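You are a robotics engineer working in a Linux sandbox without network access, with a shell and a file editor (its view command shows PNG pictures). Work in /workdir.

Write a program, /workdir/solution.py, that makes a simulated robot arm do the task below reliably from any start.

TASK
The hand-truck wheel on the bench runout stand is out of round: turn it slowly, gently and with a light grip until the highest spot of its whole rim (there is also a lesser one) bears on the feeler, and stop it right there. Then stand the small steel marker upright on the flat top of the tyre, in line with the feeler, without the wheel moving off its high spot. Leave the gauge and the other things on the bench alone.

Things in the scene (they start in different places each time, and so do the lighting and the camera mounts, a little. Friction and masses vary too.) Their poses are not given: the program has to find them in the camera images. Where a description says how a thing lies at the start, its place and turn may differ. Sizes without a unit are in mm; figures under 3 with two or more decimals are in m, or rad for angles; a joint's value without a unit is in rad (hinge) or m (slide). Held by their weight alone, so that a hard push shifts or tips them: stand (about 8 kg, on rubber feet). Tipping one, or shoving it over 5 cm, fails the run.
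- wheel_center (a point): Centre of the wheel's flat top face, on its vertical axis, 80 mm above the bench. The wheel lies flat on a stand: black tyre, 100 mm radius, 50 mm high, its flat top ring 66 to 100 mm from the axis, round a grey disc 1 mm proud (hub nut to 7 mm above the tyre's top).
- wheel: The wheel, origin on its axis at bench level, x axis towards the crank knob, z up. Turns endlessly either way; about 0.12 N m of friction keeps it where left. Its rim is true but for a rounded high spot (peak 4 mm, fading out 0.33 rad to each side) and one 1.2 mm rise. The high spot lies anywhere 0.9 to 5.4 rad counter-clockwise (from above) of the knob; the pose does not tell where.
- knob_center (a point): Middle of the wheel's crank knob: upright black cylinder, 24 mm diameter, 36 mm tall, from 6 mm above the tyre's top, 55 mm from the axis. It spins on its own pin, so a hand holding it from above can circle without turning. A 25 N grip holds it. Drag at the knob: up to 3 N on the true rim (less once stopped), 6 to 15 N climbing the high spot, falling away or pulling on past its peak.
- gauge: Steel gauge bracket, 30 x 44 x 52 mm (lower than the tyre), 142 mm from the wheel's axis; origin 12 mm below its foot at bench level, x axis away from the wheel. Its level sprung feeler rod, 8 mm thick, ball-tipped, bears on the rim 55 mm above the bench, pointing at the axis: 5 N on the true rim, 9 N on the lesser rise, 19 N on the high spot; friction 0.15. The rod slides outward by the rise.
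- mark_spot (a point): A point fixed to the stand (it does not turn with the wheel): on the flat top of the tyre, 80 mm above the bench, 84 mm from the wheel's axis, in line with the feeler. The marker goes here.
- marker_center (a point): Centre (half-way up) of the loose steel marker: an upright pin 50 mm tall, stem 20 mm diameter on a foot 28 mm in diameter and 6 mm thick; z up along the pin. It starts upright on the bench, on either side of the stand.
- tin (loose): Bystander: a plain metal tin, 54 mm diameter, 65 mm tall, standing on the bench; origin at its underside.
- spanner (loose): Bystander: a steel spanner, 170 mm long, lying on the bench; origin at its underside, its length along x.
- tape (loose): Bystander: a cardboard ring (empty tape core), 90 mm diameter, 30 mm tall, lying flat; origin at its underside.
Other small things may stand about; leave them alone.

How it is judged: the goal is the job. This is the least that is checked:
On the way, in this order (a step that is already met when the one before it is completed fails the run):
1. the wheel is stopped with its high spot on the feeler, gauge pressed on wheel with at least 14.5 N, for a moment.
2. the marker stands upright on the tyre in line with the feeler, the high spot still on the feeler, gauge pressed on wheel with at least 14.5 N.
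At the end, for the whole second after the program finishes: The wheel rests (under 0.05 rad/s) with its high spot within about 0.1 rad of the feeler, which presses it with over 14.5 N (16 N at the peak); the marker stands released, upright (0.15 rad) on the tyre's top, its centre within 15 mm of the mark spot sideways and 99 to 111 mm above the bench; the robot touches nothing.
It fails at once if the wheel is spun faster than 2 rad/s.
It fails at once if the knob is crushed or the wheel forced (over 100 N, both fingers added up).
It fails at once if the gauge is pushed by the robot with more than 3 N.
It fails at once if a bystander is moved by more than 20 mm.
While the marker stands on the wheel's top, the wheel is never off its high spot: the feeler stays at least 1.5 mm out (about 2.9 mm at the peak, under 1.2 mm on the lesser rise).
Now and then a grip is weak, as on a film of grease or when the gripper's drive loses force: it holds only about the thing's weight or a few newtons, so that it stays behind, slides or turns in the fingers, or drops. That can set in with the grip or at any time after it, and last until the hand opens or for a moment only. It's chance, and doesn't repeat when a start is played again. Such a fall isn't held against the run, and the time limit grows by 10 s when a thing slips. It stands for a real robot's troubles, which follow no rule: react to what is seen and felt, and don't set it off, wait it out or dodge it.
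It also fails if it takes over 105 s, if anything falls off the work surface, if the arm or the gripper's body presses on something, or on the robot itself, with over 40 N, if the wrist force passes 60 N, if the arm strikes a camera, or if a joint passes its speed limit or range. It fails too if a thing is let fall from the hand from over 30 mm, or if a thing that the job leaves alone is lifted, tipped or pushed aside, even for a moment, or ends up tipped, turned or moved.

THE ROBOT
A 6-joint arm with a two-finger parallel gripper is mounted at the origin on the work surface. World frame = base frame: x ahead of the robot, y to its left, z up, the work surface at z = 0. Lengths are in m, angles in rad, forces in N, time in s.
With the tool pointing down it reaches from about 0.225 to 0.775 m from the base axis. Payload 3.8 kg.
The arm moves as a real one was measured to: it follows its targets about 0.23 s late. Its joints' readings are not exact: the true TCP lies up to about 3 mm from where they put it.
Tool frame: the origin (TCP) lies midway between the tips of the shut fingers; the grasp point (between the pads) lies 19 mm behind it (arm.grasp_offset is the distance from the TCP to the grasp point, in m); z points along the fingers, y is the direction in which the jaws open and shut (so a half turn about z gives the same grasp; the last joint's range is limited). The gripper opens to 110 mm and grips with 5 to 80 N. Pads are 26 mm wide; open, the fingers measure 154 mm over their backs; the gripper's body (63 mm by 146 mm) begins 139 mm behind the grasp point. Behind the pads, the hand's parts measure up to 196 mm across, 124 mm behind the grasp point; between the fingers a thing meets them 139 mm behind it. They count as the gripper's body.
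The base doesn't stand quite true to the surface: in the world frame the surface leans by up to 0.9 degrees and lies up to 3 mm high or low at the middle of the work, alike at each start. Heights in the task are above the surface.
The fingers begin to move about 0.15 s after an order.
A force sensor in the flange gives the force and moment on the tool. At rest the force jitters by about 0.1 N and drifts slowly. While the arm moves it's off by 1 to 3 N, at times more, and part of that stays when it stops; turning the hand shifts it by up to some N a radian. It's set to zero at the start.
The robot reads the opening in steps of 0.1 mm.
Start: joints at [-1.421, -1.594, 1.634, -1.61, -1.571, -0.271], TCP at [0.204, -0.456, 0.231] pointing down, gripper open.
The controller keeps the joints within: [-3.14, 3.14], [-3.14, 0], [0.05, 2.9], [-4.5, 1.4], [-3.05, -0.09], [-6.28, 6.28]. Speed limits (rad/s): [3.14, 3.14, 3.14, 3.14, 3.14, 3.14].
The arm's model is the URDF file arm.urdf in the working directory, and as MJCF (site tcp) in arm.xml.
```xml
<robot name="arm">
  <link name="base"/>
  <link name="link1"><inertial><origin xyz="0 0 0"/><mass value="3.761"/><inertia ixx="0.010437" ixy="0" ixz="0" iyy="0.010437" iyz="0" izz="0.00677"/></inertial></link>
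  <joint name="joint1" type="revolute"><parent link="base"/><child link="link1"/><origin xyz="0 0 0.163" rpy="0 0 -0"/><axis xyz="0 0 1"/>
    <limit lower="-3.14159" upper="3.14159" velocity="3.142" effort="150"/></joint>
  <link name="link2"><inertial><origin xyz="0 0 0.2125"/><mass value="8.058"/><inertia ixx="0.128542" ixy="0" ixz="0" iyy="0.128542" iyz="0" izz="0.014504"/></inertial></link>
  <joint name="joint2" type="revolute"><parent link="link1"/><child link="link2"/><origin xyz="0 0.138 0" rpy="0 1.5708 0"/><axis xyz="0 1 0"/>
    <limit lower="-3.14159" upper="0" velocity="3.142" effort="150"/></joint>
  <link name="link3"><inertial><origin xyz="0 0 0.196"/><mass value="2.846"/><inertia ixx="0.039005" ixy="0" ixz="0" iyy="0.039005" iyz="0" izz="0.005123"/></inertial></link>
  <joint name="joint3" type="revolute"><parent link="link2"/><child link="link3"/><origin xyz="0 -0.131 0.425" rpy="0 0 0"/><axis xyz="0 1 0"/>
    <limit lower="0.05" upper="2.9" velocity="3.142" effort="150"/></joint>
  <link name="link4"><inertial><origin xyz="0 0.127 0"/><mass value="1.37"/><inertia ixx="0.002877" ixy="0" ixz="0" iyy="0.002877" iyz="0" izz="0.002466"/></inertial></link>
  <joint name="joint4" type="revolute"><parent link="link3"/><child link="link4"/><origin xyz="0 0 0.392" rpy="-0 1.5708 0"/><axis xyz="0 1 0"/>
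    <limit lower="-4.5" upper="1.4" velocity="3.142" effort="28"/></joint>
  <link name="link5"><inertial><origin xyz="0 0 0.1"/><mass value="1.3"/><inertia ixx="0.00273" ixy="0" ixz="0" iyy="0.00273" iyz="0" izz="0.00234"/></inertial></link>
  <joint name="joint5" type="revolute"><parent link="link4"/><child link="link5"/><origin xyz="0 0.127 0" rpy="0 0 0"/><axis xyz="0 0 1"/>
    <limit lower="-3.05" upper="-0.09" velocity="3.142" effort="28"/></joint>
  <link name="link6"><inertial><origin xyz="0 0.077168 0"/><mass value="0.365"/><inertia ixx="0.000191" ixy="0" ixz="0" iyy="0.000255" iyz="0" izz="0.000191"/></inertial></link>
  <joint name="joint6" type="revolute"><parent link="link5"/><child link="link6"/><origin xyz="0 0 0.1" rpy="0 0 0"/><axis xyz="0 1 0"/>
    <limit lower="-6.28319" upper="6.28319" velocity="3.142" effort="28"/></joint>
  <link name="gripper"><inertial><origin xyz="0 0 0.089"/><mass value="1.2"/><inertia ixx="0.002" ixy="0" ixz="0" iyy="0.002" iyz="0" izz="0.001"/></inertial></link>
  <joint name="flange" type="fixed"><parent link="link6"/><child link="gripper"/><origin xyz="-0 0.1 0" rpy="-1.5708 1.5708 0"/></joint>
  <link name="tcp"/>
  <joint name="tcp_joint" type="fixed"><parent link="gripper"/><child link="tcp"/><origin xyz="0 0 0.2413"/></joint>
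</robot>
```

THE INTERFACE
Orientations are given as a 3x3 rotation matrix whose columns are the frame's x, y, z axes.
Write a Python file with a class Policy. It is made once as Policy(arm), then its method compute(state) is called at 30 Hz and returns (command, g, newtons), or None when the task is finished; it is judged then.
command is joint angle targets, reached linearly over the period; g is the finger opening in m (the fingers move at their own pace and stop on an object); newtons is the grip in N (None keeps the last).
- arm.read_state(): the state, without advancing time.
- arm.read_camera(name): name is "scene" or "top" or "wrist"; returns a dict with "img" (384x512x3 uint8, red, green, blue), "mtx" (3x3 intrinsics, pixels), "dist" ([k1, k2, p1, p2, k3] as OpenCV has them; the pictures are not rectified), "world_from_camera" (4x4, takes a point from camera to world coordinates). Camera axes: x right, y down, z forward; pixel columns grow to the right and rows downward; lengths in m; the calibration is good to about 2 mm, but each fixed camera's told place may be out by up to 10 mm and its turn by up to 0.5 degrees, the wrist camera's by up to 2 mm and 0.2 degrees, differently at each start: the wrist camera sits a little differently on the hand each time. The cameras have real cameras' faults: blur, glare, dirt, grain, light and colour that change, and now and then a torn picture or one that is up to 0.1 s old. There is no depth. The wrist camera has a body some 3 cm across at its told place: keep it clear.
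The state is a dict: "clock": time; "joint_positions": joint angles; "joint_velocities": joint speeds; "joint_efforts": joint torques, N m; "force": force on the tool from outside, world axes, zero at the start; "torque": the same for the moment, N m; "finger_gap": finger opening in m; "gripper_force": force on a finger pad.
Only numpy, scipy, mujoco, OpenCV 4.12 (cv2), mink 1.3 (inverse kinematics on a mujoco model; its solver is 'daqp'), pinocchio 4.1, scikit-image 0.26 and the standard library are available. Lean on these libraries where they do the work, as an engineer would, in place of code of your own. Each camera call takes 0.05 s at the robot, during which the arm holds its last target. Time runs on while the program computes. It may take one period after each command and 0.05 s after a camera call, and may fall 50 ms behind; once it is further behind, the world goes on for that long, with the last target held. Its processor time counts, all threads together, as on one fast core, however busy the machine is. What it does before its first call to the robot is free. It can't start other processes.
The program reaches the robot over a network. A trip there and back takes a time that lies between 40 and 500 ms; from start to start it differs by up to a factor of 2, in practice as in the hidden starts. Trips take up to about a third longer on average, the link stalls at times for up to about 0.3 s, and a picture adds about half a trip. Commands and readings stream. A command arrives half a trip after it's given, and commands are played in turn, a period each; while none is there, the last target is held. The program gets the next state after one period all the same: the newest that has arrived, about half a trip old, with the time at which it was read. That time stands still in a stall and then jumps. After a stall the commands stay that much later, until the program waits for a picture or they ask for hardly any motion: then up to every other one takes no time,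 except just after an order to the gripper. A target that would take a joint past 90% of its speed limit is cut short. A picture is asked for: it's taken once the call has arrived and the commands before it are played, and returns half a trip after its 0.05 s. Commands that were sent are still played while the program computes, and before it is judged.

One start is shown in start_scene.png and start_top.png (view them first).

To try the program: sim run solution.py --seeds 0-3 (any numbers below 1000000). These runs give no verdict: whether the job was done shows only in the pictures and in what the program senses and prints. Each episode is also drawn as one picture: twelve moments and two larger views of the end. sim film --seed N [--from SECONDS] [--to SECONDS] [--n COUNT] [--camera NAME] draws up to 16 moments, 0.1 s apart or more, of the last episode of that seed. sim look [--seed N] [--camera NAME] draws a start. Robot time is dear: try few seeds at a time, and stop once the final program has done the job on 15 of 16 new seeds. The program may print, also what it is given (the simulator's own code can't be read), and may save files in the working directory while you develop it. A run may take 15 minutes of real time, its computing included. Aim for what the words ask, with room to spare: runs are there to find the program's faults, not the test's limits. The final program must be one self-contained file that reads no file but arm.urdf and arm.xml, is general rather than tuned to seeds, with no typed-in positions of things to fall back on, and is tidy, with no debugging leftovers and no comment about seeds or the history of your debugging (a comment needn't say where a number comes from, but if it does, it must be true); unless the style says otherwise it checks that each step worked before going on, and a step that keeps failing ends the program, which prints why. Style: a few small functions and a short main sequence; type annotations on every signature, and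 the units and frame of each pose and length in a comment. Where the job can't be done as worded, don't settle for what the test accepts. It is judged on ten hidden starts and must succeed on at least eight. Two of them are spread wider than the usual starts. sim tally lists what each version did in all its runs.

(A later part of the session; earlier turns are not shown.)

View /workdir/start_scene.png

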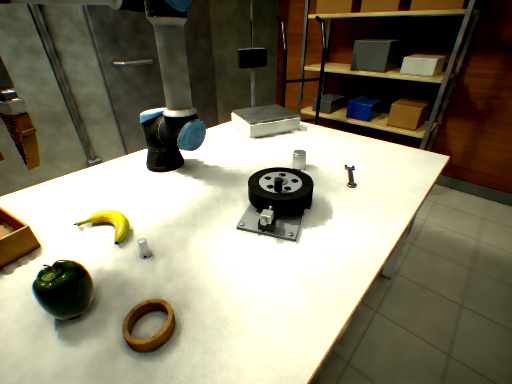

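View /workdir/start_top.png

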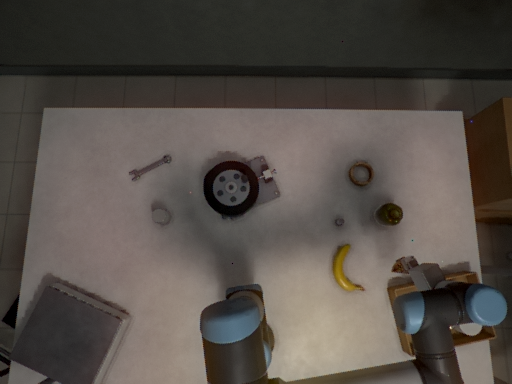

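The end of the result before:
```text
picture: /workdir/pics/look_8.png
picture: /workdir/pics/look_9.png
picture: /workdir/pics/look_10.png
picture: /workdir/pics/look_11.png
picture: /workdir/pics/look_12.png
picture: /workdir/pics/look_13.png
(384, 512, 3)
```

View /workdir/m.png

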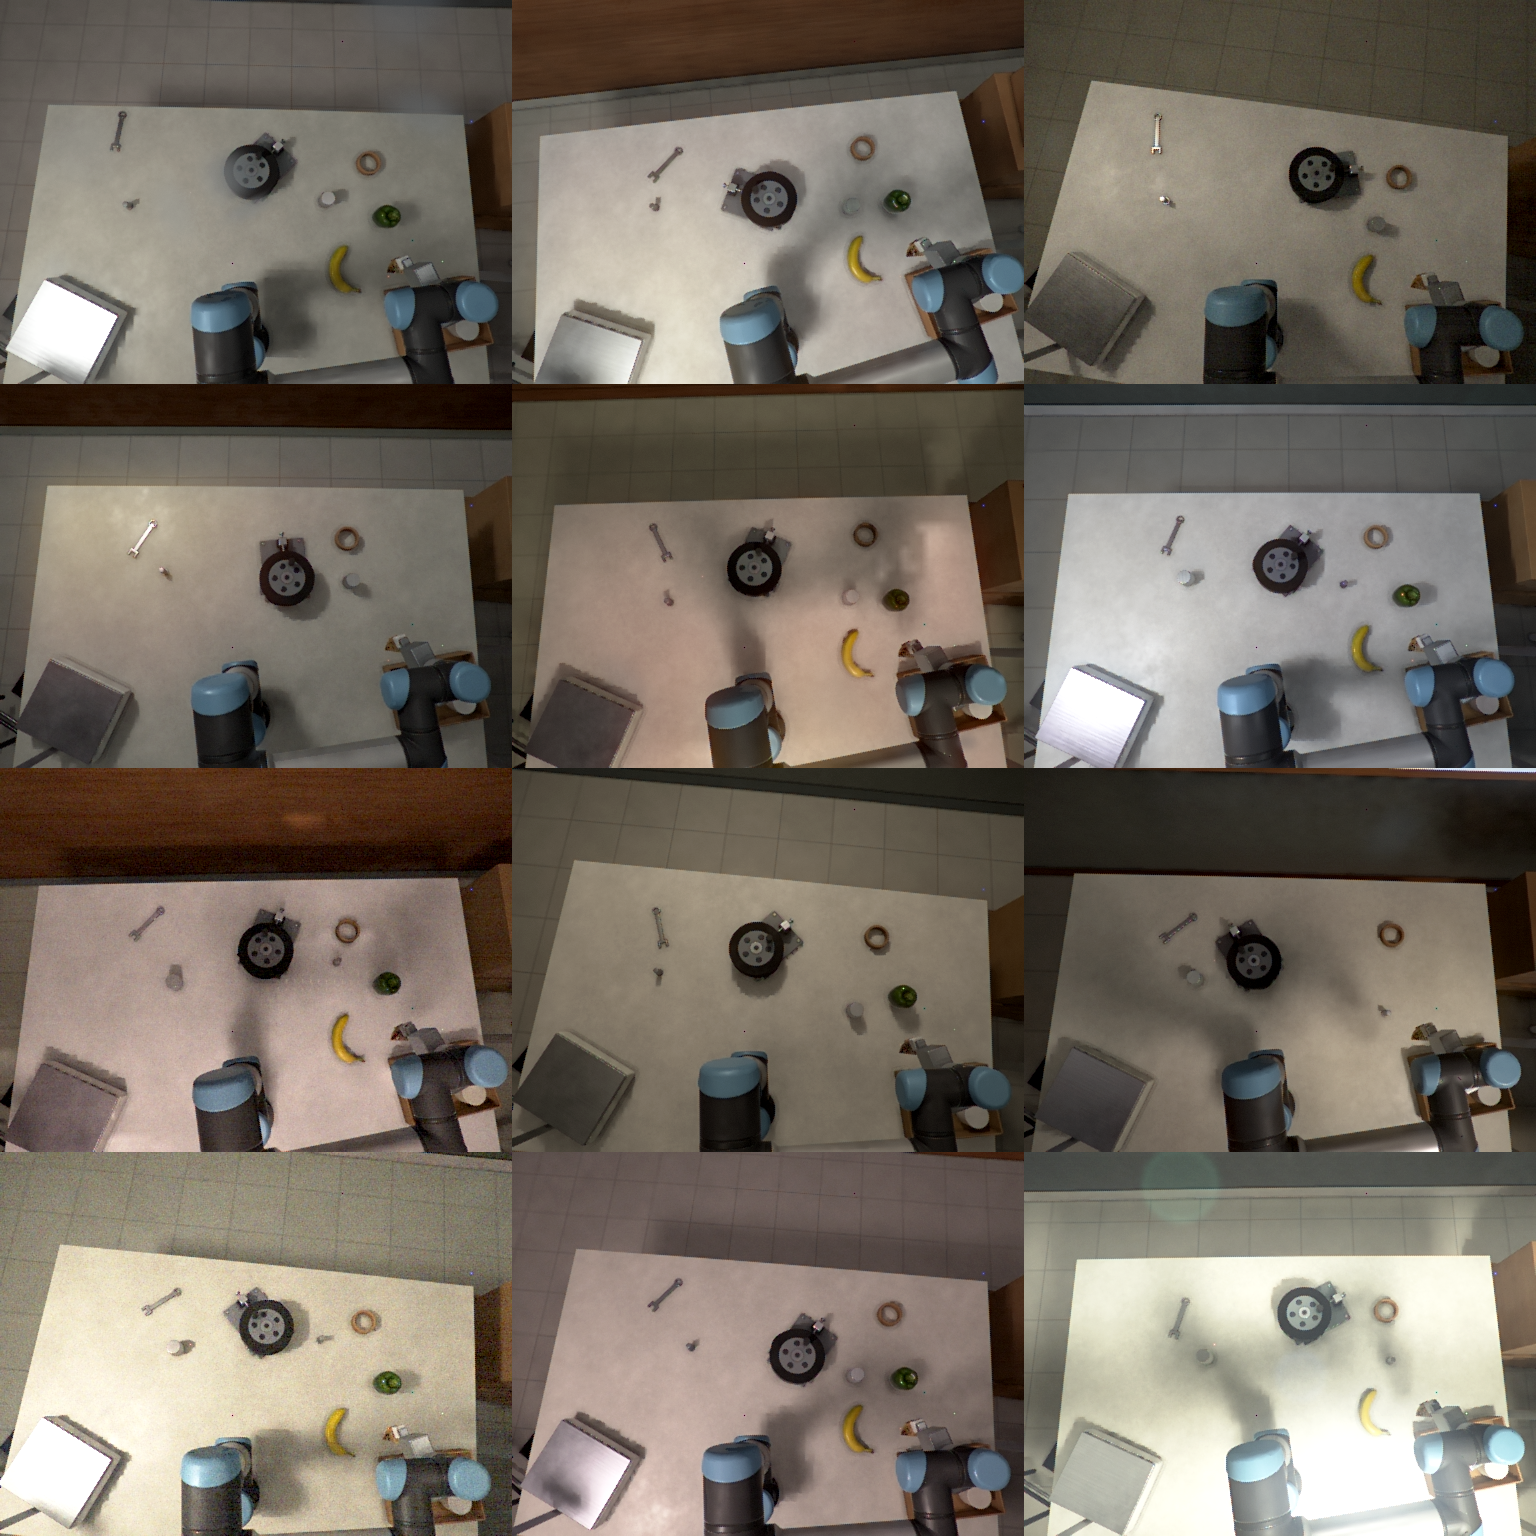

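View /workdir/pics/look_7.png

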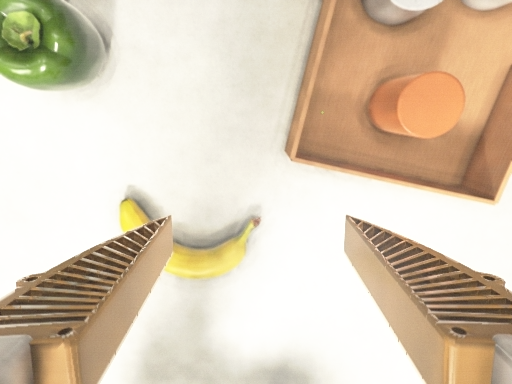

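```bash
mkdir -p /workdir/dev/data; cd /workdir; cat > dev/ex1.py <<'E'
import numpy as np, mujoco, mink, cv2, pickle, time
np.set_printoptions(precision=4,suppress=True)
def down(yaw):
    c,s=np.cos(yaw),np.sin(yaw)
    return np.array([[c,s,0],[s,-c,0],[0,0,-1.]])
class Policy:
    def __init__(s,arm):
        s.arm=arm; s.m=mujoco.MjModel.from_xml_path('arm.xml'); s.c=mink.Configuration(s.m)
        s.t=mink.FrameTask('tcp','site',1,1); s.g=None; s.log=[]
    def fk(s,q):
        s.c.update(q); return s.c.get_transform_frame_to_world('tcp','site').as_matrix()
    def ik(s,p,R,q):
        T=np.eye(4);T[:3,:3]=R;T[:3,3]=p
        s.c.update(q); s.t.set_target(mink.SE3.from_matrix(T))
        for i in range(30):
            v=mink.solve_ik(s.c,[s.t],1,'daqp',damping=1e-2 if i<15 else 1e-6); s.c.integrate_inplace(v,1)
        return s.c.q.copy()
    def go(s,p,R,T):
        q1=s.ik(p,R,s.q);q0=s.q;n=int(T*30)
        for i in range(1,n+1):
            u=i/n;u=u*u*(3-2*u);s.q=q0+(q1-q0)*u;yield
        for i in range(20): yield
    def snap(s,n):
        t=s.st['clock'];c=s.arm.read_camera(n); c['T']=s.fk(s.q); c['name']=n; c['st']=s.arm.read_state(); s.log.append(c)
        print(n,t,c['st']['clock']); return c
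    def main(s):
        print(s.fk(s.q), s.arm.grasp_offset)
        for n in('top','scene','wrist'):
            c=s.snap(n);print(c['mtx'],c['dist'],c['world_from_camera'],sep='\n'); yield
        X=np.linalg.inv(s.fk(s.q))@c['world_from_camera'];print(X)
        R0=s.fk(s.q)[:3,:3]; y0=np.arctan2(R0[1,0],R0[0,0]);print(y0)
        yield from s.go([.3,-.35,.3],down(y0),1)
        for p in([.5,-.3,.2],[.5,0,.3],[.5,0,.2],[.5,.3,.2]):
            yield from s.go(p,down(y0),2); c=s.snap('wrist'); print(s.q, np.linalg.inv(s.fk(s.q))@c['world_from_camera'])
        pickle.dump(s.log,open(f'dev/data/ex1_{int(time.time()*10)}.pk','wb'))
    def compute(s,st):
        s.st=st
        if s.g is None: s.q=np.array(st['joint_positions']); s.g=s.main()
        try: next(s.g)
        except StopIteration: return None
        return s.q,.11,None
E
time sim run dev/ex1.py --seeds 0; ls dev/data pics
```

```text
seed 0: ran (15.22 s)
  peaks (forces smoothed over 0.04 s; joint_speed as a share of its limit): {'wrist_N': 0.94, 'joint_speed': 0.14}
  printed:
    [[-0.4085  0.9128 -0.      0.2042]
     [ 0.9128  0.4085  0.     -0.4564]
     [ 0.      0.     -1.      0.2311]
     [ 0.      0.      0.      1.    ]] 0.0189
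    top 0.0 0.15
    [[345.6907   0.     259.2227]
     [  0.     345.2533 191.7293]
     [  0.       0.       1.    ]]
    [-0.0562  0.0644  0.0006  0.0008 -0.0208]
    [[ 0.0194 -0.9799  0.1985  0.2735]
     [-0.9998 -0.0176  0.0108 -0.0431]
     [-0.0071 -0.1986 -0.98    1.3017]
     [ 0.      0.      0.      1.    ]]
    scene 0.1833 0.3833
    [[262.3644   0.     255.5   ]
     [  0.     262.3644 191.5   ]
     [  0.       0.       1.    ]]
    [-0.0058  0.0002  0.      0.      0.    ]
    [[ 0.7439  0.3498 -0.5694  0.9446]
     [ 0.6682 -0.3716  0.6446 -0.5271]
     [ 0.0139 -0.86   -0.5102  0.4772]
     [ 0.      0.      0.      1.    ]]
    wrist 0.425 0.6417
    [[360.552   0.    255.804]
     [  0.    360.552 192.9  ]
     [  0.      0.      1.   ]]
    [0.1409 0.     0.     0.     0.    ]
    [[-0.9126 -0.3966 -0.0997  0.239 ]
     [-0.4089  0.8854  0.2212 -0.5292]
     [ 0.0005  0.2426 -0.9701  0.4524]
     [ 0.      0.      0.      1.    ]]
    [[-0.0004  0.9701  0.2426 -0.0807]
     [-1.     -0.0003 -0.0006  0.002 ]
     [-0.0005 -0.2426  0.9701 -0.2213]
     [ 0.      0.      0.      1.    ]]
    1.991604980418796
    wrist 5.0083 5.2083
    [-0.7723 -1.3874  1.4886 -1.6719 -1.5708  0.3777] [[-0.0005  0.9701  0.2426 -0.0807]
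     [-1.     -0.0003 -0.0006  0.002 ]
     [-0.0005 -0.2426  0.9701 -0.2213]
     [ 0.      0.      0.      1.    ]]
    wrist 7.8833 8.0917
    [-0.2713 -1.5864  1.4499 -1.4343 -1.5708  0.8787] [[-0.0005  0.9701  0.2426 -0.0808]
     [-1.     -0.0003 -0.0006  0.002 ]
     [-0.0005 -0.2426  0.9701 -0.2212]
     [ 0.      0.      0.      1.    ]]
    wrist 10.7583 10.9917
    [-0.2713 -1.5885  1.7077 -1.69   -1.5708  0.8787] [[-0.0005  0.9701  0.2426 -0.0807]
     [-1.     -0.0003 -0.0006  0.002 ]
     [-0.0005 -0.2426  0.9701 -0.2213]
     [ 0.      0.      0.      1.    ]]
    wrist 13.6583 13.875
    [ 0.3085 -1.3874  1.4886 -1.6719 -1.5708  1.4585] [[-0.0005  0.9701  0.2426 -0.0807]
     [-1.     -0.0003 -0.0006  0.002 ]
     [-0.0005 -0.2426  0.9701 -0.2213]
     [ 0.      0.      0.      1.    ]]
seed 0 drawn, picture: /workdir/pics/film_1_0.png
1 run
dev/data:
ex1_17992163570.pk

pics:
film_1_0.png
look_1.png
look_10.png
look_11.png
look_12.png
look_13.png
look_2.png
look_3.png
look_4.png
look_5.png
look_6.png
look_7.png
look_8.png
look_9.png

real	0m27.902s
user	0m0.051s
sys	0m0.008s
```

```bash
cd /workdir; python -c "
import cv2,numpy as np,pickle,glob
L=pickle.load(open(glob.glob('dev/data/ex1*')[0],'rb'))
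I=[cv2.resize(c['img'][...,::-1],None,fx=1.7,fy=1.7,interpolation=cv2.INTER_CUBIC) for c in L[3:]]
cv2.imwrite('m.png',np.vstack([np.hstack(I[:2]),np.hstack(I[2:])]))"
```

View /workdir/m.png

View /workdir/pics/film_1_0.png

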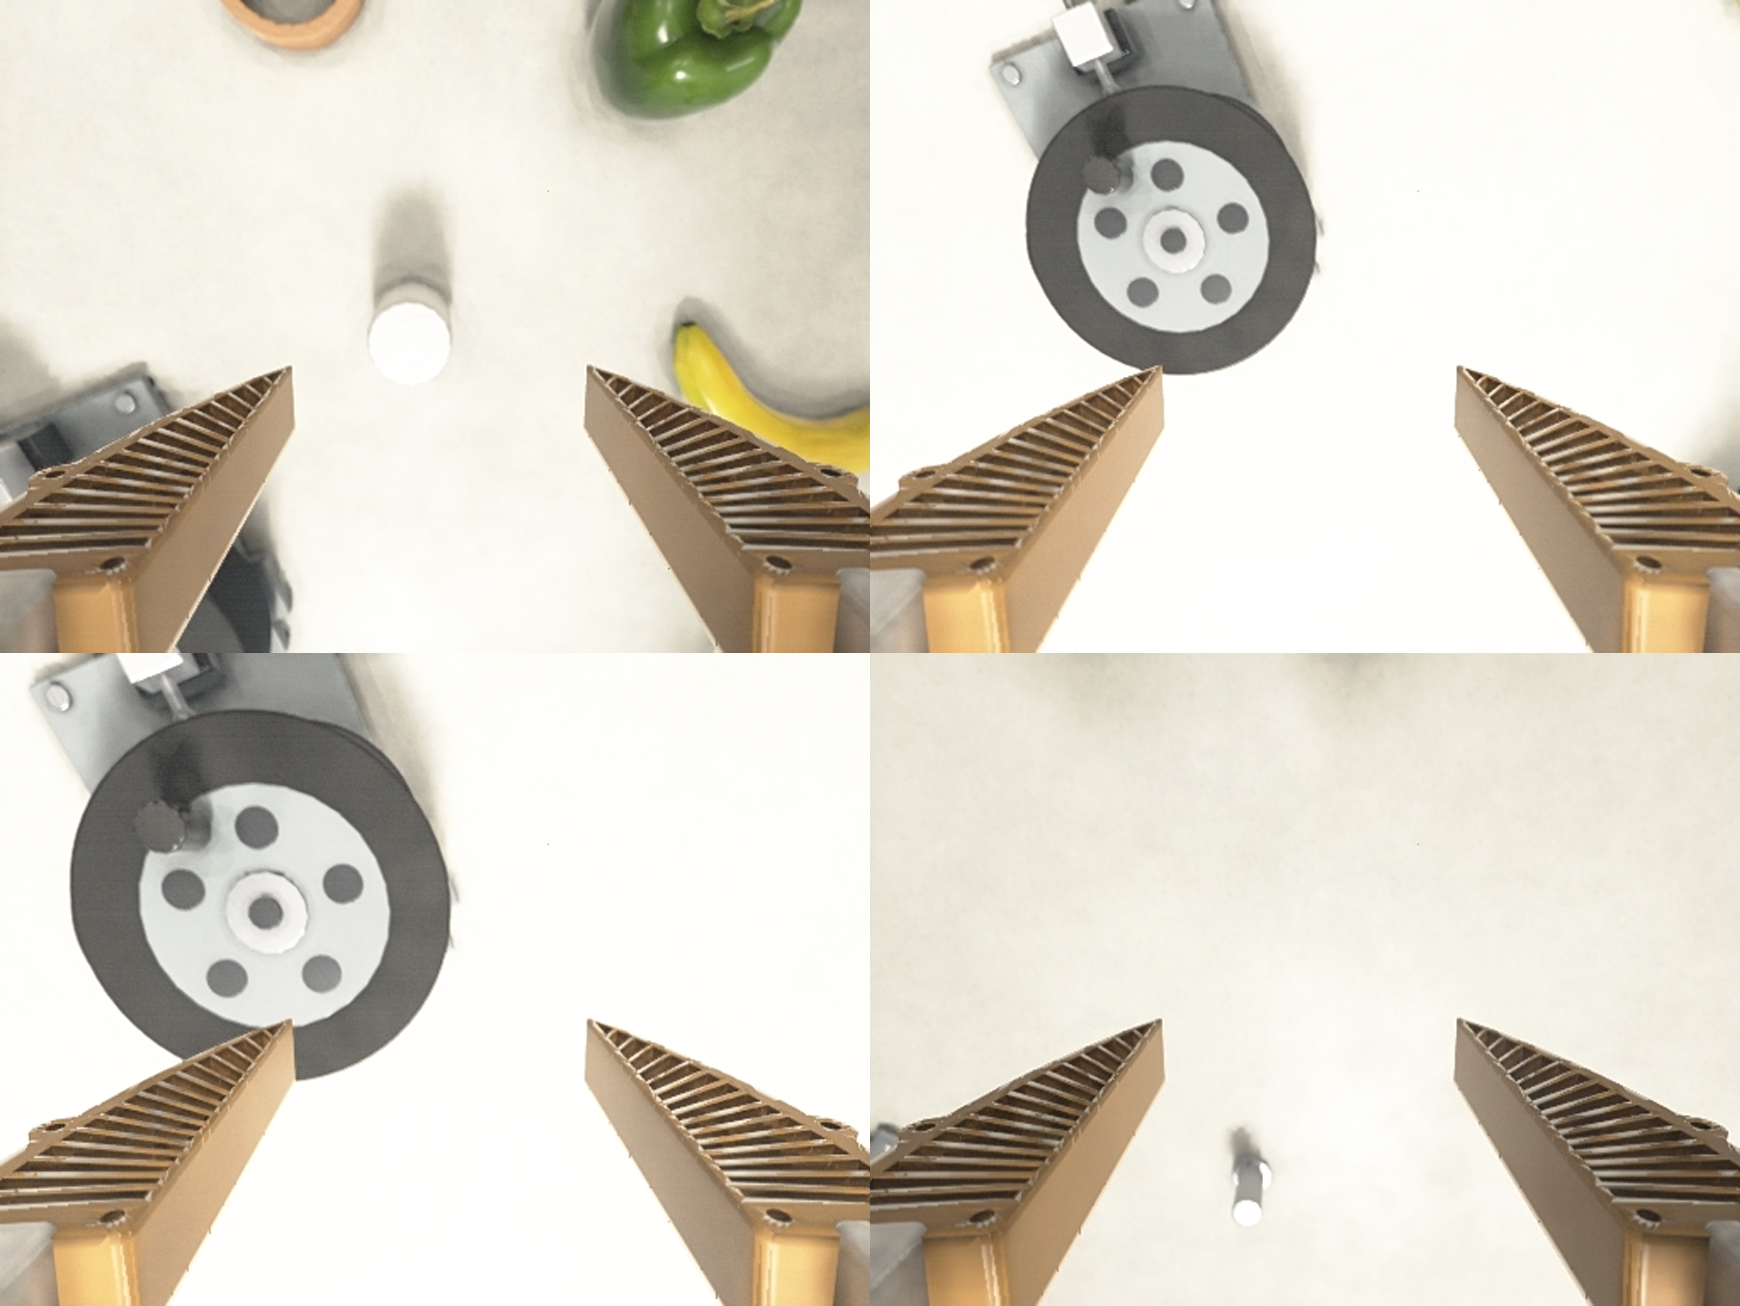

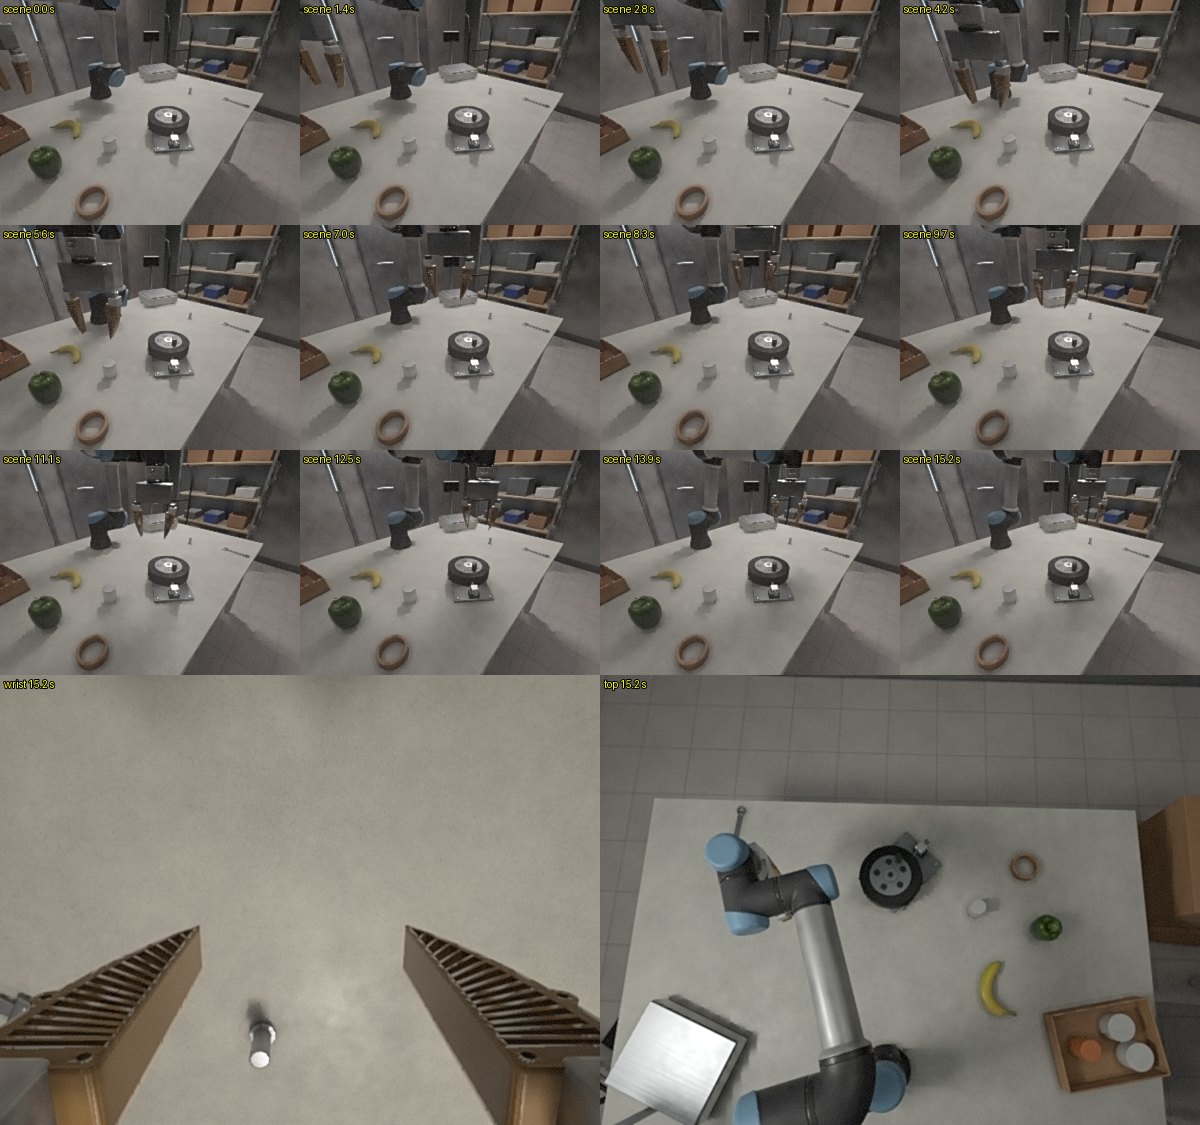

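```bash
cd /workdir; cat > dev/o.py <<'E'
import cv2,numpy as np,pickle,glob
L=pickle.load(open(glob.glob('dev/data/ex1*')[0],'rb'))
def proj(c,P):
    T=np.linalg.inv(c['world_from_camera'])
    return cv2.projectPoints(P.reshape(-1,3),cv2.Rodrigues(T[:3,:3])[0],T[:3,3],c['mtx'],np.array(c['dist']))[0].reshape(P.shape[:-1]+(2,))
def back(c,uv,z):
    d=np.append(cv2.undistortPoints(np.array([[uv]],float),c['mtx'],np.array(c['dist']))[0,0],1);T=c['world_from_camera'];d=T[:3,:3]@d
    return T[:3,3]+d*(z-T[2,3])/d[2]
c0=back(L[4],((1173-870)/1.7,237/1.7),.081);print(c0, back(L[5],(264/1.7,(907-653)/1.7),.081),back(L[6],((1247-870)/1.7,(1213-653)/1.7),.05))
g=back(L[4],((1098-870)/1.7,68/1.7),.055)-c0;a=np.arctan2(g[1],g[0]);print(a)
out=[]
for c,z in((L[4],.081),(L[5],.081),(L[4],.012),(L[4],.06)):
    u,v=np.meshgrid(np.arange(-140,200,.4),np.arange(130,-130,-.4))
    P=np.stack([c0[0]+(u*np.cos(a)-v*np.sin(a))/1e3,c0[1]+(u*np.sin(a)+v*np.cos(a))/1e3,u*0+z],-1)
    m=proj(c,P).astype('f4');I=cv2.remap(c['img'][...,::-1],m[...,0],m[...,1],cv2.INTER_CUBIC)
    for x in range(0,850,50):
        for y in range(25,650,50): cv2.circle(I,(x,y),1,(0,0,255),-1)
    cv2.circle(I,(350,325),4,(0,255,0),1);out.append(I)
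cv2.imwrite('m.png',np.vstack([np.hstack(out[:2]),np.hstack(out[2:])]))
E
python dev/o.py
```

View /workdir/m.png

```text
[0.60183289 0.0051092  0.081     ] [0.60248802 0.00493909 0.081     ] [0.46631012 0.47494138 0.05      ]
-0.7373544964605511
```

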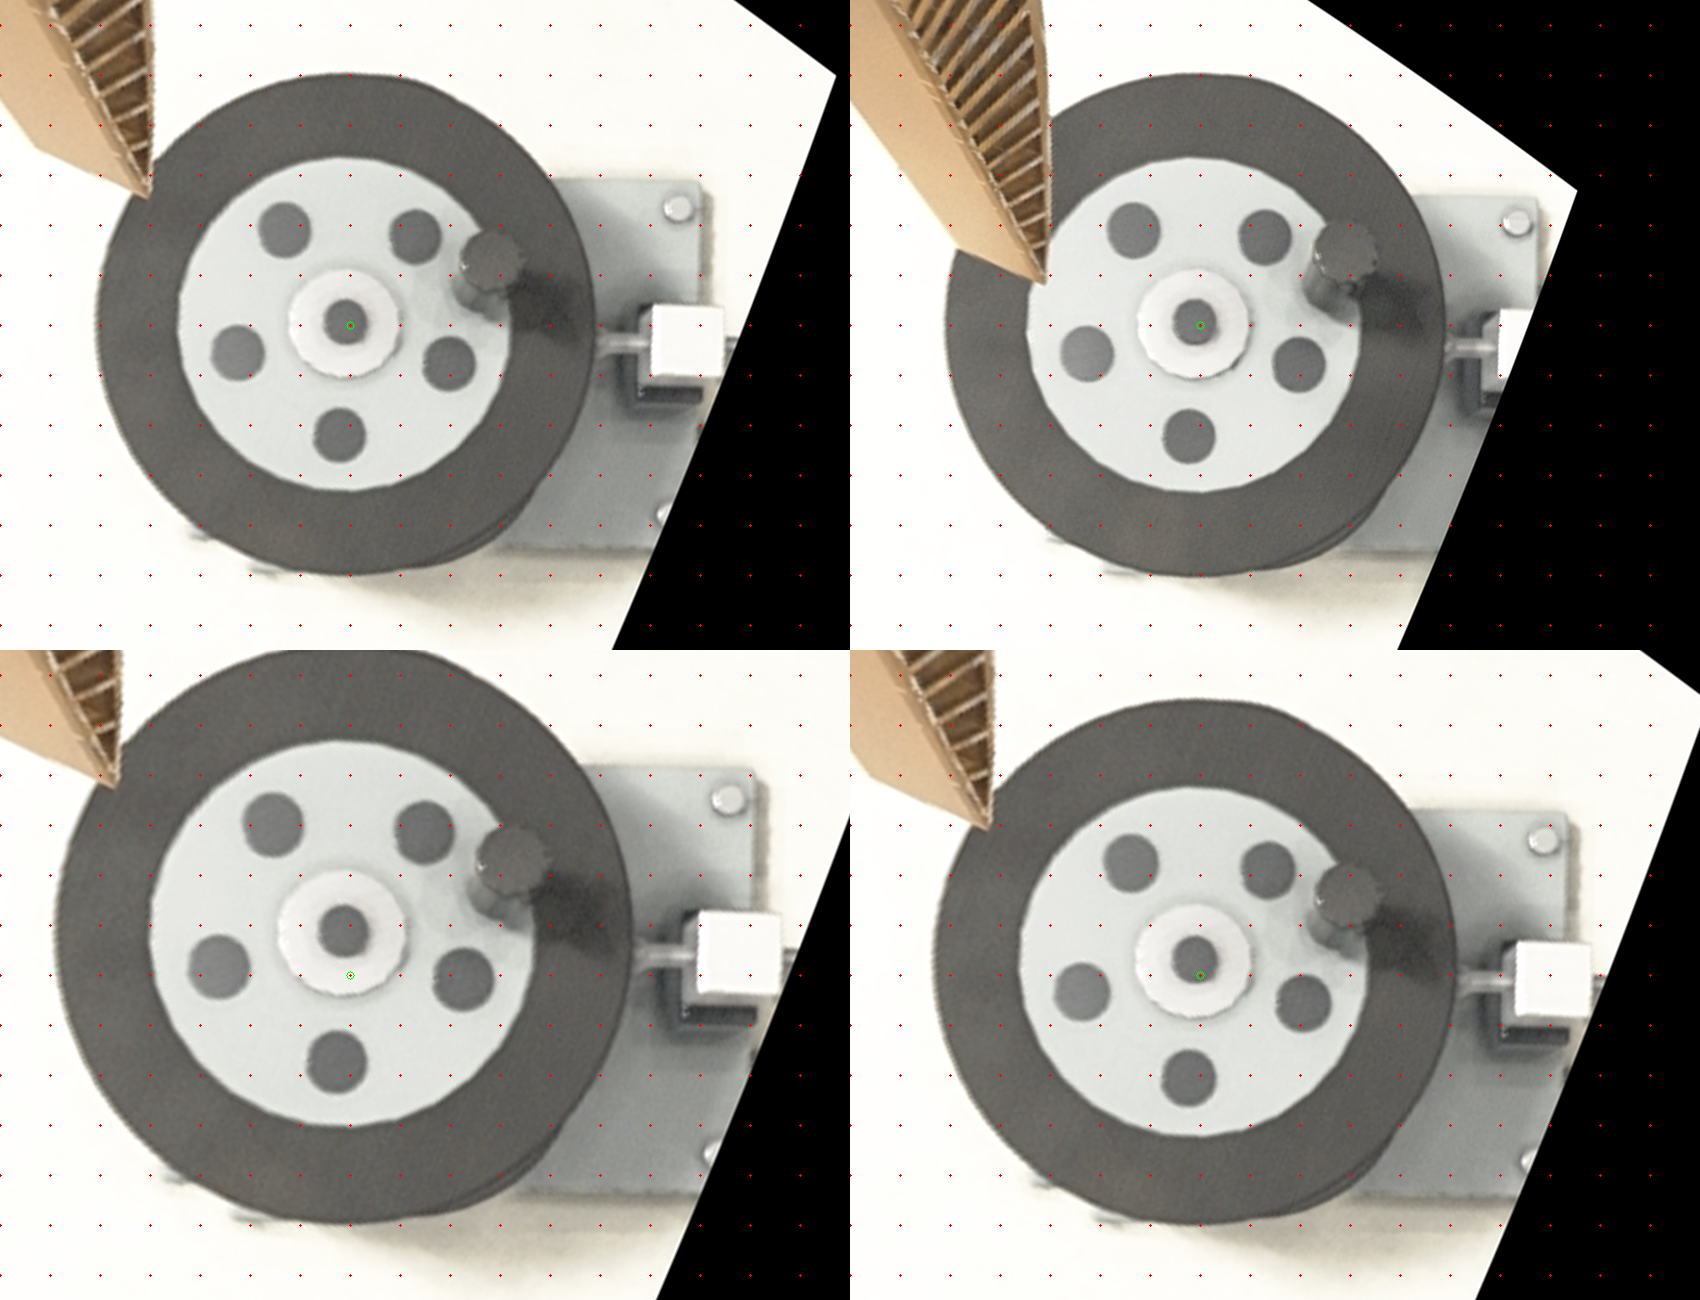

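```bash
cd /workdir; cat > dev/vis.py <<'E'
"""Crank a wheel until its high spot bears on the feeler, then stand the marker on the tyre.

Units are m, rad, N and s. Poses are in the world (robot base) frame unless a comment says otherwise.
"""
from collections.abc import Callable, Generator
from typing import Any

import cv2
import mink
import mujoco
import numpy as np
from scipy import ndimage, optimize
from scipy.spatial.transform import Rotation

Array = np.ndarray
Steps = Generator[None, None, Any]  # a routine that yields once per control period

PERIOD = 1 / 30  # s
UP = np.array([0.0, 0.0, 1.0])  # world frame
TYRE_TOP = 0.080  # m above the bench
CRANK_RADIUS = 0.055  # m from the wheel's axis to the knob
MARK_RADIUS = 0.084  # m from the wheel's axis to the mark spot
KNOB_WIDTH, STEM_WIDTH, FULL_OPENING = 0.024, 0.020, 0.110  # m


class Failure(Exception):
    """A step that cannot be completed."""


# ---------------------------------------------------------------- outlines
# An outline is an (n, 2, 3) array of short segments, in m. Where the contrast is known,
# the brighter side is on a segment's left, seen from above.

def heading(angle: Array | float) -> Array:
    """Level unit vector(s) at an angle from the world x axis."""
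    return np.stack([np.cos(angle), np.sin(angle), np.zeros_like(angle)], -1)


def wrap(angle: Array | float, period: float = 2 * np.pi) -> Array | float:
    return (angle + period / 2) % period - period / 2


def arc(centre: Array, radius: float, start: float, stop: float, count: int) -> Array:
    angles = np.linspace(start, stop, count, endpoint=False) + (stop - start) / count / 2
    return centre + radius * heading(angles[:, None] + np.sign(stop - start) * np.array([-0.02, 0.02]))


def lines(corners: list[tuple[float, float, float]], count: int) -> Array:
    points = np.concatenate([np.linspace(a, b, count + 1) for a, b in zip(corners, corners[1:])])
    return np.delete(np.stack([points[:-1], points[1:]], 1), np.s_[count::count + 1], 0)


# Wheel frame: origin at the centre of the top face, x towards the knob, z up.
TYRE = np.concatenate([arc(0.001 * UP, 0.066, 0, 2 * np.pi, 48), arc(0 * UP, 0.100, 2 * np.pi, 0, 48)])
HOLES = np.concatenate([arc(0.045 * heading(angle) + 0.001 * UP, 0.0105, 2 * np.pi, 0, 16)
                        for angle in np.pi / 5 * np.arange(1, 10, 2)])
KNOB_FLANK = np.array([(0.053, y, z) for y in (-0.005, 0, 0.005) for z in (0.007, 0.012, 0.017)])
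# Stand frame: same origin, x towards the gauge. Base plate, top of the bracket and feeler rod.
STAND = np.concatenate([
    lines([(0.08, -0.085, -0.068), (0.162, -0.085, -0.068), (0.162, -0.03, -0.068)], 8),
    lines([(0.08, 0.085, -0.068), (0.162, 0.085, -0.068), (0.162, 0.03, -0.068)], 8),
    lines([(0.127, -0.015, -0.016), (0.157, -0.015, -0.016), (0.157, 0.015, -0.016),
           (0.127, 0.015, -0.016), (0.127, -0.015, -0.016)], 6),
    *(lines([(0.110, y, -0.025), (0.125, y, -0.025)], 3) for y in (-0.004, 0.004))])
# Marker frame: origin under the foot, z along the pin, x towards the camera.
MARKER = np.concatenate([
    arc(0.050 * UP, 0.010, 0, 2 * np.pi, 12), arc(0.006 * UP, 0.014, -2.3, -0.8, 4),
    arc(0.006 * UP, 0.014, 0.8, 2.3, 4), arc(0 * UP, 0.014, -1.4, 1.4, 6),
    *(lines([(0, y, 0.010), (0, y, 0.048)], 6) for y in (-0.010, 0.010))])
# Tool frame: corners of a hull round the fully open finger on the +y side.
FINGER = np.array([(x, y, z) for x in (-0.016, 0.016) for y, z in ((0.052, 0.004), (0.052, -0.17), (0.11, -0.12))])


# ---------------------------------------------------------------- vision

class View:
    """An undistorted camera picture against which outlines in the world frame are scored."""

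    def __init__(self, shot: dict, tool: Array | None = None) -> None:
        """tool: 4x4 world-from-tool pose, given if the open fingers are to be masked out."""
        pose = np.asarray(shot["world_from_camera"])
        self.eye = pose[:3, 3]
        self.projection = shot["mtx"] @ np.linalg.inv(pose)[:3]
        grey = cv2.undistort(shot["img"].mean(2, dtype=np.float32), shot["mtx"], np.asarray(shot["dist"]))
        valid = (grey > 0).astype(np.uint8)
        for side in (1, -1) if tool is not None else ():
            corners = self.project(FINGER * (1, side, 1) @ tool[:3, :3].T + tool[:3, 3])
            cv2.fillConvexPoly(valid, cv2.convexHull(corners.astype(np.int32)), 0)
        valid = cv2.erode(valid, np.ones((7, 7)))
        self.grey = cv2.GaussianBlur(grey, (0, 0), 0.9)
        self.gradient = np.dstack(np.gradient(self.grey)[::-1]) * valid[..., None]
        self.noise = 1.0 + 2 * np.median(np.linalg.norm(self.gradient, axis=2)[valid > 0])

    def project(self, points: Array) -> Array:
        pixels = points.reshape(-1, 3) @ self.projection[:, :3].T + self.projection[:, 3]
        return (pixels[:, :2] / pixels[:, 2:]).astype(np.float32).reshape(*points.shape[:-1], 2)

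    def edges(self, outlines: Array) -> tuple[Array, Array]:
        """Brightness slopes across and along the segments of (k, n, 2, 3) outlines, in noise levels."""
        ends = self.project(outlines)
        dx, dy = np.moveaxis(ends[:, :, 1] - ends[:, :, 0], -1, 0)
        slope = cv2.remap(self.gradient, (ends[:, :, 0] + ends[:, :, 1]) / 2, None, cv2.INTER_LINEAR)
        gx, gy = np.moveaxis(slope, -1, 0) / (self.noise * np.hypot(dx, dy) + 1e-9)
        return gx * dy - gy * dx, gx * dx + gy * dy

    def match(self, outlines: Array, signed: bool = False, sharp: bool = False) -> Array:
        """Share of each outline that lies on edges. sharp: weight strong edges, for exact fits."""
        across, along = self.edges(outlines)
        power = across ** 2 + along ** 2 + 1
        agreement = across / np.sqrt(power) if signed else (across ** 2 - along ** 2) / power
        return (agreement * power ** 0.25 if sharp else agreement).mean(1)


def placed(outline: Array, poses: Array) -> Array:
    """Copies of an outline (or of points) at poses given as rows of x, y, z, turn about z."""
    poses = np.atleast_2d(poses)
    turned = outline.reshape(-1, 3) @ Rotation.from_rotvec(poses[:, 3:] * UP).inv().as_matrix()
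    return (turned + poses[:, None, :3]).reshape(-1, *outline.shape)


def grid(*axes: Array | float) -> Array:
    return np.stack(np.meshgrid(*axes, indexing="ij"), -1).reshape(-1, len(axes))


def span(centre: float, reach: float, step: float) -> Array:
    return centre + np.arange(-reach, reach + step / 2, step)


def scores(score: Callable[[Array], Array], poses: Array) -> Array:
    return np.concatenate([score(part) for part in np.array_split(poses, len(poses) // 1000 + 1)])


def best(score: Callable[[Array], Array], poses: Array) -> Array:
    return poses[scores(score, poses).argmax()]


def refine(score: Callable[[Array], Array], pose: Array, steps: list[float]) -> Array:
    """The pose near the given one with the highest score; steps gives each entry's scale."""
    simplex = np.vstack([np.zeros(len(pose)), np.eye(len(pose))])
    fit = optimize.minimize(lambda u: -score((pose + u * steps)[None])[0], simplex[0], method="Nelder-Mead",
                            options={"initial_simplex": simplex, "xatol": 0.03, "fatol": 1e-3})
    return pose + fit.x * steps


def spot_wheel(view: View) -> Array:
    """Rough centre of the wheel's top face, searched for over all the arm can reach."""
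    poses = grid(np.arange(0.2, 0.85, 0.005), np.arange(-0.5, 0.5, 0.005), TYRE_TOP, 0.0)
    return best(lambda p: view.match(placed(TYRE[::3], p), signed=True), poses)[:3]


def fit_wheel(view: View, near: Array) -> Array | None:
    """x, y, z of the wheel's top centre and the knob's bearing from it; None if not clearly seen."""
    face = np.concatenate([TYRE, HOLES])
    pose = best(lambda p: view.match(placed(TYRE[::2], p), True),
                grid(span(near[0], 0.04, 0.002), span(near[1], 0.04, 0.002), near[2], 0.0))
    pose = refine(lambda p: view.match(placed(TYRE, p), True, True), pose, [0.001, 0.001, 0.004, 0])
    pose = best(lambda p: view.match(placed(HOLES, p), True), grid(*pose[:3], np.arange(0, 0.4 * np.pi, 0.02)))
    pose = refine(lambda p: view.match(placed(face, p), True, True), pose, [0.0005, 0.0005, 0.002, 0.01])
    choices = grid(*pose[:3], pose[3] + 0.4 * np.pi * np.arange(5))  # the holes repeat; the knob is dark
    shade = cv2.remap(view.grey, view.project(placed(KNOB_FLANK, choices)), None, cv2.INTER_LINEAR).mean(1)
    quality = view.match(placed(face, pose), True)[0]
    print('wheel', choices[shade.argmin()], quality, shade) #DBG
    return choices[shade.argmin()] if quality > 0.6 and shade.min() < 0.85 * np.median(shade) else None


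def fit_gauge(views: list[View], wheels: list[Array]) -> float | None:
    """The feeler's bearing from the wheel's axis, given the wheel's pose as each view has it."""
    bearings = np.arange(-np.pi, np.pi, 0.005)
    fit = np.mean([v.match(placed(STAND, grid(*w[:3], bearings))) for v, w in zip(views, wheels)], 0)
    bearing = bearings[fit.argmax()]
    print('gauge', bearing, fit.max(), fit[abs(wrap(bearings - bearing)) > 0.15].max()) #DBG
    return bearing if fit.max() > 1.4 * fit[abs(wrap(bearings - bearing)) > 0.15].max() else None


def marker_axis(poses: Array) -> Array:
    """Pin directions for marker poses: rows of x, y, z under the foot, bearing and lean of the pin."""
    return np.sin(poses[..., 4:]) * heading(poses[..., 3]) + np.cos(poses[..., 4:]) * UP


def match_marker(views: list[View], poses: Array, sharp: bool = False) -> Array:
    total = 0.0
    for view in views:
        axis = marker_axis(poses)
        side = np.cross(axis, view.eye - poses[:, :3])
        side /= np.linalg.norm(side, axis=1, keepdims=True) + 1e-9
        points = MARKER.reshape(-1, 3) @ np.stack([np.cross(side, axis), side, axis], 1) + poses[:, None, :3]
        total += view.match(points.reshape(-1, *MARKER.shape), sharp=sharp)
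    return total / len(views)


def standing_markers(view: View, near: Array, reach: float, count: int) -> list[tuple[float, Array]]:
    """The best separate (score, pose) of an upright marker within reach of a point, at its height."""
    poses = grid(span(near[0], reach, 0.002), span(near[1], reach, 0.002), near[2], 0.0, 0.0)
    fit = scores(lambda p: match_marker([view], p), poses)
    found = []
    for _ in range(count):
        found.append((fit.max(), poses[fit.argmax()]))
        fit[np.linalg.norm(poses - found[-1][1], axis=1) < 0.03] = -1
    return found

E
cat > dev/t1.py <<'E'
exec(open('dev/vis.py').read())
import pickle,glob,time
np.set_printoptions(precision=4,suppress=True)
L=pickle.load(open(glob.glob('dev/data/ex1*')[0],'rb'))
t=time.time();v=View(L[0]);c=spot_wheel(v);print(c,time.time()-t)
print(standing_markers(v,np.array([.5,.3,0]),.25,4),time.time()-t)
for i in(4,5):
    t=time.time();v=View(L[i],L[i]['T']);w=fit_wheel(v,c);fit_gauge([v],[w]);print(time.time()-t,v.noise)
for i,y in((3,-.3),(6,.3)):
    t=time.time();v=View(L[i],L[i]['T']);print(standing_markers(v,np.array([.5,y,0]),.25,4),time.time()-t,v.noise)
cv2.imwrite('m.png',np.linalg.norm(v.gradient,axis=2)*30)
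E
OMP_NUM_THREADS=1 python dev/t1.py
```

```text
[0.6  0.   0.08] 0.3104124069213867
[(np.float32(0.49511725), array([0.474, 0.466, 0.   , 0.   , 0.   ])), (np.float32(0.4136337), array([0.622, 0.05 , 0.   , 0.   , 0.   ])), (np.float32(0.3067954), array([0.708, 0.532, 0.   , 0.   , 0.   ])), (np.float32(0.30539584), array([0.534, 0.052, 0.   , 0.   , 0.   ]))] 0.9738485813140869
wheel [0.6003 0.0063 0.0832 5.8062] 0.9634046 [223.1648 229.8212 226.2129 225.3998 104.469 ]
gauge -0.7515926535898441 0.58830905 0.13899644
0.13722634315490723 1.2457008
wheel [0.5997 0.006  0.0834 5.8135] 0.9122044 [229.0817 233.7086 230.7192 230.7094 105.0034]
gauge -0.7515926535898441 0.39098656 0.13350645
0.11797976493835449 1.2021693
[(np.float32(0.45197698), array([ 0.402, -0.486,  0.   ,  0.   ,  0.   ])), (np.float32(0.4260325), array([ 0.402, -0.516,  0.   ,  0.   ,  0.   ])), (np.float32(0.40235117), array([ 0.434, -0.47 ,  0.   ,  0.   ,  0.   ])), (np.float32(0.35644418), array([ 0.534, -0.348,  0.   ,  0.   ,  0.   ]))] 0.6760952472686768 1.8326373
[(np.float32(0.5118422), array([0.468, 0.474, 0.   , 0.   , 0.   ])), (np.float32(0.33422896), array([0.482, 0.444, 0.   , 0.   , 0.   ])), (np.float32(0.14197767), array([0.45 , 0.448, 0.   , 0.   , 0.   ])), (np.float32(0.1377629), array([0.498, 0.47 , 0.   , 0.   , 0.   ]))] 0.6532258987426758 1.7444586
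[ WARN:0@3.843] global loadsave.cpp:1063 imwrite_ Unsupported depth image for selected encoder is fallbacked to CV_8U.
```

```bash
cd /workdir; cat > dev/rob.py <<'E'

# ---------------------------------------------------------------- robot
# A hand pose is x, y, z of the TCP, the tool's yaw about the vertical, and its pitch about
# its own y axis (0 = pointing down).

def orientation(pose: Array) -> Array:
    return Rotation.from_euler("ZXY", [pose[3], np.pi, pose[4]]).as_matrix()


class Robot:
    """Holds the present command and the newest state, and offers motions as routines."""

    def __init__(self, arm: Any) -> None:
        self.arm = arm
        self.model = mink.Configuration(mujoco.MjModel.from_xml_path("arm.xml"))
        self.task = mink.FrameTask("tcp", "site", position_cost=1.0, orientation_cost=1.0)
        self.state = arm.read_state()
        self.joints = np.array(self.state["joint_positions"])
        tool = self.tool()
        self.pose = np.array([*tool[:3, 3], np.arctan2(tool[1, 0], tool[0, 0]), 0.0])
        self.opening, self.newtons = FULL_OPENING, 20.0

    def tool(self) -> Array:
        """Measured 4x4 world-from-tool pose."""
        self.model.update(np.asarray(self.state["joint_positions"]))
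        return self.model.get_transform_frame_to_world("tcp", "site").as_matrix()

    def solve(self, pose: Array, joints: Array) -> Array | None:
        """Joint angles near the given ones that reach a hand pose, or None."""
        self.model.update(joints)
        self.task.set_target(mink.SE3.from_rotation_and_translation(mink.SO3.from_matrix(orientation(pose)), pose[:3]))
        for _ in range(12):
            self.model.integrate_inplace(mink.solve_ik(self.model, [self.task], 1.0, "daqp", damping=1e-5), 1.0)
            if np.linalg.norm(self.task.compute_error(self.model)) < 2e-5:
                return self.model.q.copy()
        return None

    def step(self, pose: Array) -> Steps:
        joints = self.solve(pose, self.joints)
        if joints is None:
            raise Failure(f"cannot reach {np.round(pose, 3)}")
        self.pose, self.joints = np.array(pose), joints
        yield

    def wait(self, seconds: float) -> Steps:
        for _ in range(round(seconds / PERIOD)):
            yield

    def settle(self) -> Steps:
        """Wait until the readings show that the arm has played its commands and rests."""
        for _ in range(75):
            yield
            if (np.abs(self.state["joint_positions"] - self.joints).max() < 0.003
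                    and np.abs(self.state["joint_velocities"]).max() < 0.006):
                return

    def move(self, pose: Array, speed: float = 0.3) -> Steps:
        """Straight, smooth move at a mean speed in m/s."""
        start, change = self.pose, np.asarray(pose) - self.pose
        seconds = max(np.linalg.norm(change[:3]) / speed, np.abs(change[3:]).max() / 1.3) + 0.3
        for u in np.linspace(0, 1, round(seconds / PERIOD) + 1)[1:]:
            yield from self.step(start + change * (1 - np.cos(np.pi * u)) / 2)

    def move_to_height(self, z: float, speed: float = 0.15) -> Steps:
        yield from self.move(np.r_[self.pose[:2], z, self.pose[3:]], speed)

    def fingers(self, opening: float, newtons: float) -> Steps:
        """Order an opening and wait until the fingers have stopped; returns the gap."""
        self.opening, self.newtons = opening, newtons
        start, gaps = self.state["clock"], {}
        while self.state["clock"] < start + 2.5:
            yield
            gaps[self.state["clock"]] = self.state["finger_gap"]
            values = list(gaps.values())
            moved = abs(values[-1] - values[0]) > 0.002 or abs(values[-1] - opening) < 0.002
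            if moved and len(values) > 5 and np.ptp(values[-6:]) < 0.0003:
                break
        return self.state["finger_gap"]

    def look(self, point: Array, yaw: float, height: float, ahead: float = 0.0) -> Steps:
        """Wrist picture with the TCP a height above a point, which lies `ahead` along the tool's x axis."""
        self.opening = FULL_OPENING
        yield from self.move(np.r_[point + height * UP - ahead * heading(yaw), yaw, 0.0])
        yield from self.settle()
        return View(self.arm.read_camera("wrist"), self.tool())

E
cat > dev/pol.py <<'E'

class Policy:
    def __init__(self, arm: Any) -> None:
        self.robot = Robot(arm)
        self.job = main(self.robot)

    def compute(self, state: dict) -> tuple[Array, float, float] | None:
        self.robot.state = state
        try:
            next(self.job)
        except StopIteration:
            return None
        return self.robot.joints, self.robot.opening, self.robot.newtons
E
cat > dev/log.py <<'E'

import pickle, time
np.set_printoptions(precision=4,suppress=True,linewidth=200)
_P=Policy
class _Arm:
    def __init__(s,arm,p): s.a=arm;s.p=p;s.grasp_offset=arm.grasp_offset
    def read_state(s): return s.a.read_state()
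    def read_camera(s,n):
        c=s.a.read_camera(n); d=dict(c); d.update(name=n,T=s.p.robot.tool(),t=s.p.robot.state['clock'],pose=s.p.robot.pose); s.p.shots.append(d); return c
class Policy(_P):
    def __init__(s,arm):
        s.shots=[];s.log=[];_P.__init__(s,_Arm(arm,s))
    def compute(s,st):
        try: r=_P.compute(s,st)
        except Exception:
            import traceback; print(traceback.format_exc()); r=None
        s.log.append((dict(st),s.robot.pose,s.robot.opening,s.robot.joints))
        if r is None:
            n=f"dev/data/r_{int(time.time()*10)%10**7}.pk";print('saved',n,st['clock']);pickle.dump((s.shots,s.log),open(n,'wb'))
        return r
E
cat > dev/ex2m.py <<'E'
def main(r):
    c=spot_wheel(View(r.arm.read_camera('top'))); r.arm.read_camera('scene')
    yield from r.look(np.array([.5,-.3,0]),np.pi,.33,-.06)
    V=[];W=[]
    for yaw in(np.pi,0):
        v=yield from r.look(c,yaw,.17,0.0);V.append(v);W.append(fit_wheel(v,c))
    g=fit_gauge(V,W);w=np.mean(W,0);w[3]=wrap(W[0][3]+wrap(W[1][3]-W[0][3])/2);c=w[:3];a0=w[3];off=wrap(a0,np.pi)-a0
    P=lambda a,z=.012:np.r_[c+CRANK_RADIUS*heading(a)+z*UP,a+off,0]
    r.opening=.05
    yield from r.move(P(a0,.06)); yield from r.move(P(a0),.08); yield from r.settle()
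    print('gap',(yield from r.fingers(0,20)),r.state['clock'],r.state['force'])
    r.arm.read_camera('wrist')
    ok=True
    for A,B in((a0,a0+6.28),(a0+6.28,a0+1)):
        n=int(abs(B-A)/.5*30)
        for a in np.convolve(np.r_[[A]*15,np.linspace(A,B,n),[B]*15],np.ones(15)/15,'valid'):
            yield from r.step(P(a))
            if np.linalg.norm(r.state['force'])>35: ok=False;print('abort');break
        if not ok:break
        yield from r.settle(); r.arm.read_camera('wrist')
    yield from r.fingers(.05,20)
    yield from r.move_to_height(.2)
    v=yield from r.look(c,0,.17,0.0);fit_wheel(v,c)
    yield from r.look(np.array([.5,.3,0]),np.pi,.33,-.06)
E
cat dev/vis.py dev/rob.py dev/ex2m.py dev/pol.py dev/log.py > dev/ex2.py; sim run dev/ex2.py --seeds 1-2
```

```text
seed 1: ran (49.2 s, 0.05 s of it while the program computed)
  peaks (forces smoothed over 0.04 s; joint_speed as a share of its limit): {'wrist_N': 28.64, 'joint_speed': 0.57}
  printed:
    wheel [ 0.5038 -0.0285  0.0809  0.9542] 0.9451239 [47.1162 90.1676 82.6626 83.0521 85.4468]
    wheel [ 0.5066 -0.0331  0.0816  0.9494] 0.92441326 [40.7851 79.7078 77.3305 79.2218 81.293 ]
    gauge 1.123407346410116 0.49112213 0.08566654
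    gap 0.021509 11.6833 [-2.1918 -0.4523 -0.4487]
    wheel [ 0.4918 -0.0735  0.0774  1.1631] 0.10008168 [ 49.2695  79.8466 109.8823 116.5011 126.0383]
    saved dev/data/r_2168358.pk 47.5833
seed 2: ran (47.11 s, 0.05 s of it while the program computed)
  peaks (forces smoothed over 0.04 s; joint_speed as a share of its limit): {'wrist_N': 30.73, 'joint_speed': 0.57}
  printed:
    wheel [ 0.5959 -0.1101  0.0796  5.0907] 0.9602589 [162.0206 171.9952 165.0349 163.8886  86.7577]
    wheel [ 0.5998 -0.1105  0.0807  5.0877] 0.9473714 [159.6356 168.7661 162.0869 158.1141  84.8405]
    gauge -1.2815926535898328 0.5537406 0.14807975
    gap 0.021509 12.15 [-2.2897  0.6592  0.836 ]
    wheel [ 0.5998 -0.1106  0.0806  6.1133] 0.9315801 [166.707  160.6623 157.0721 157.2191  77.7801]
    saved dev/data/r_2168301.pk 45.4333
seed 1 drawn, picture: /workdir/pics/film_3_1.png
seed 2 drawn, picture: /workdir/pics/film_3_2.png
2 run
```

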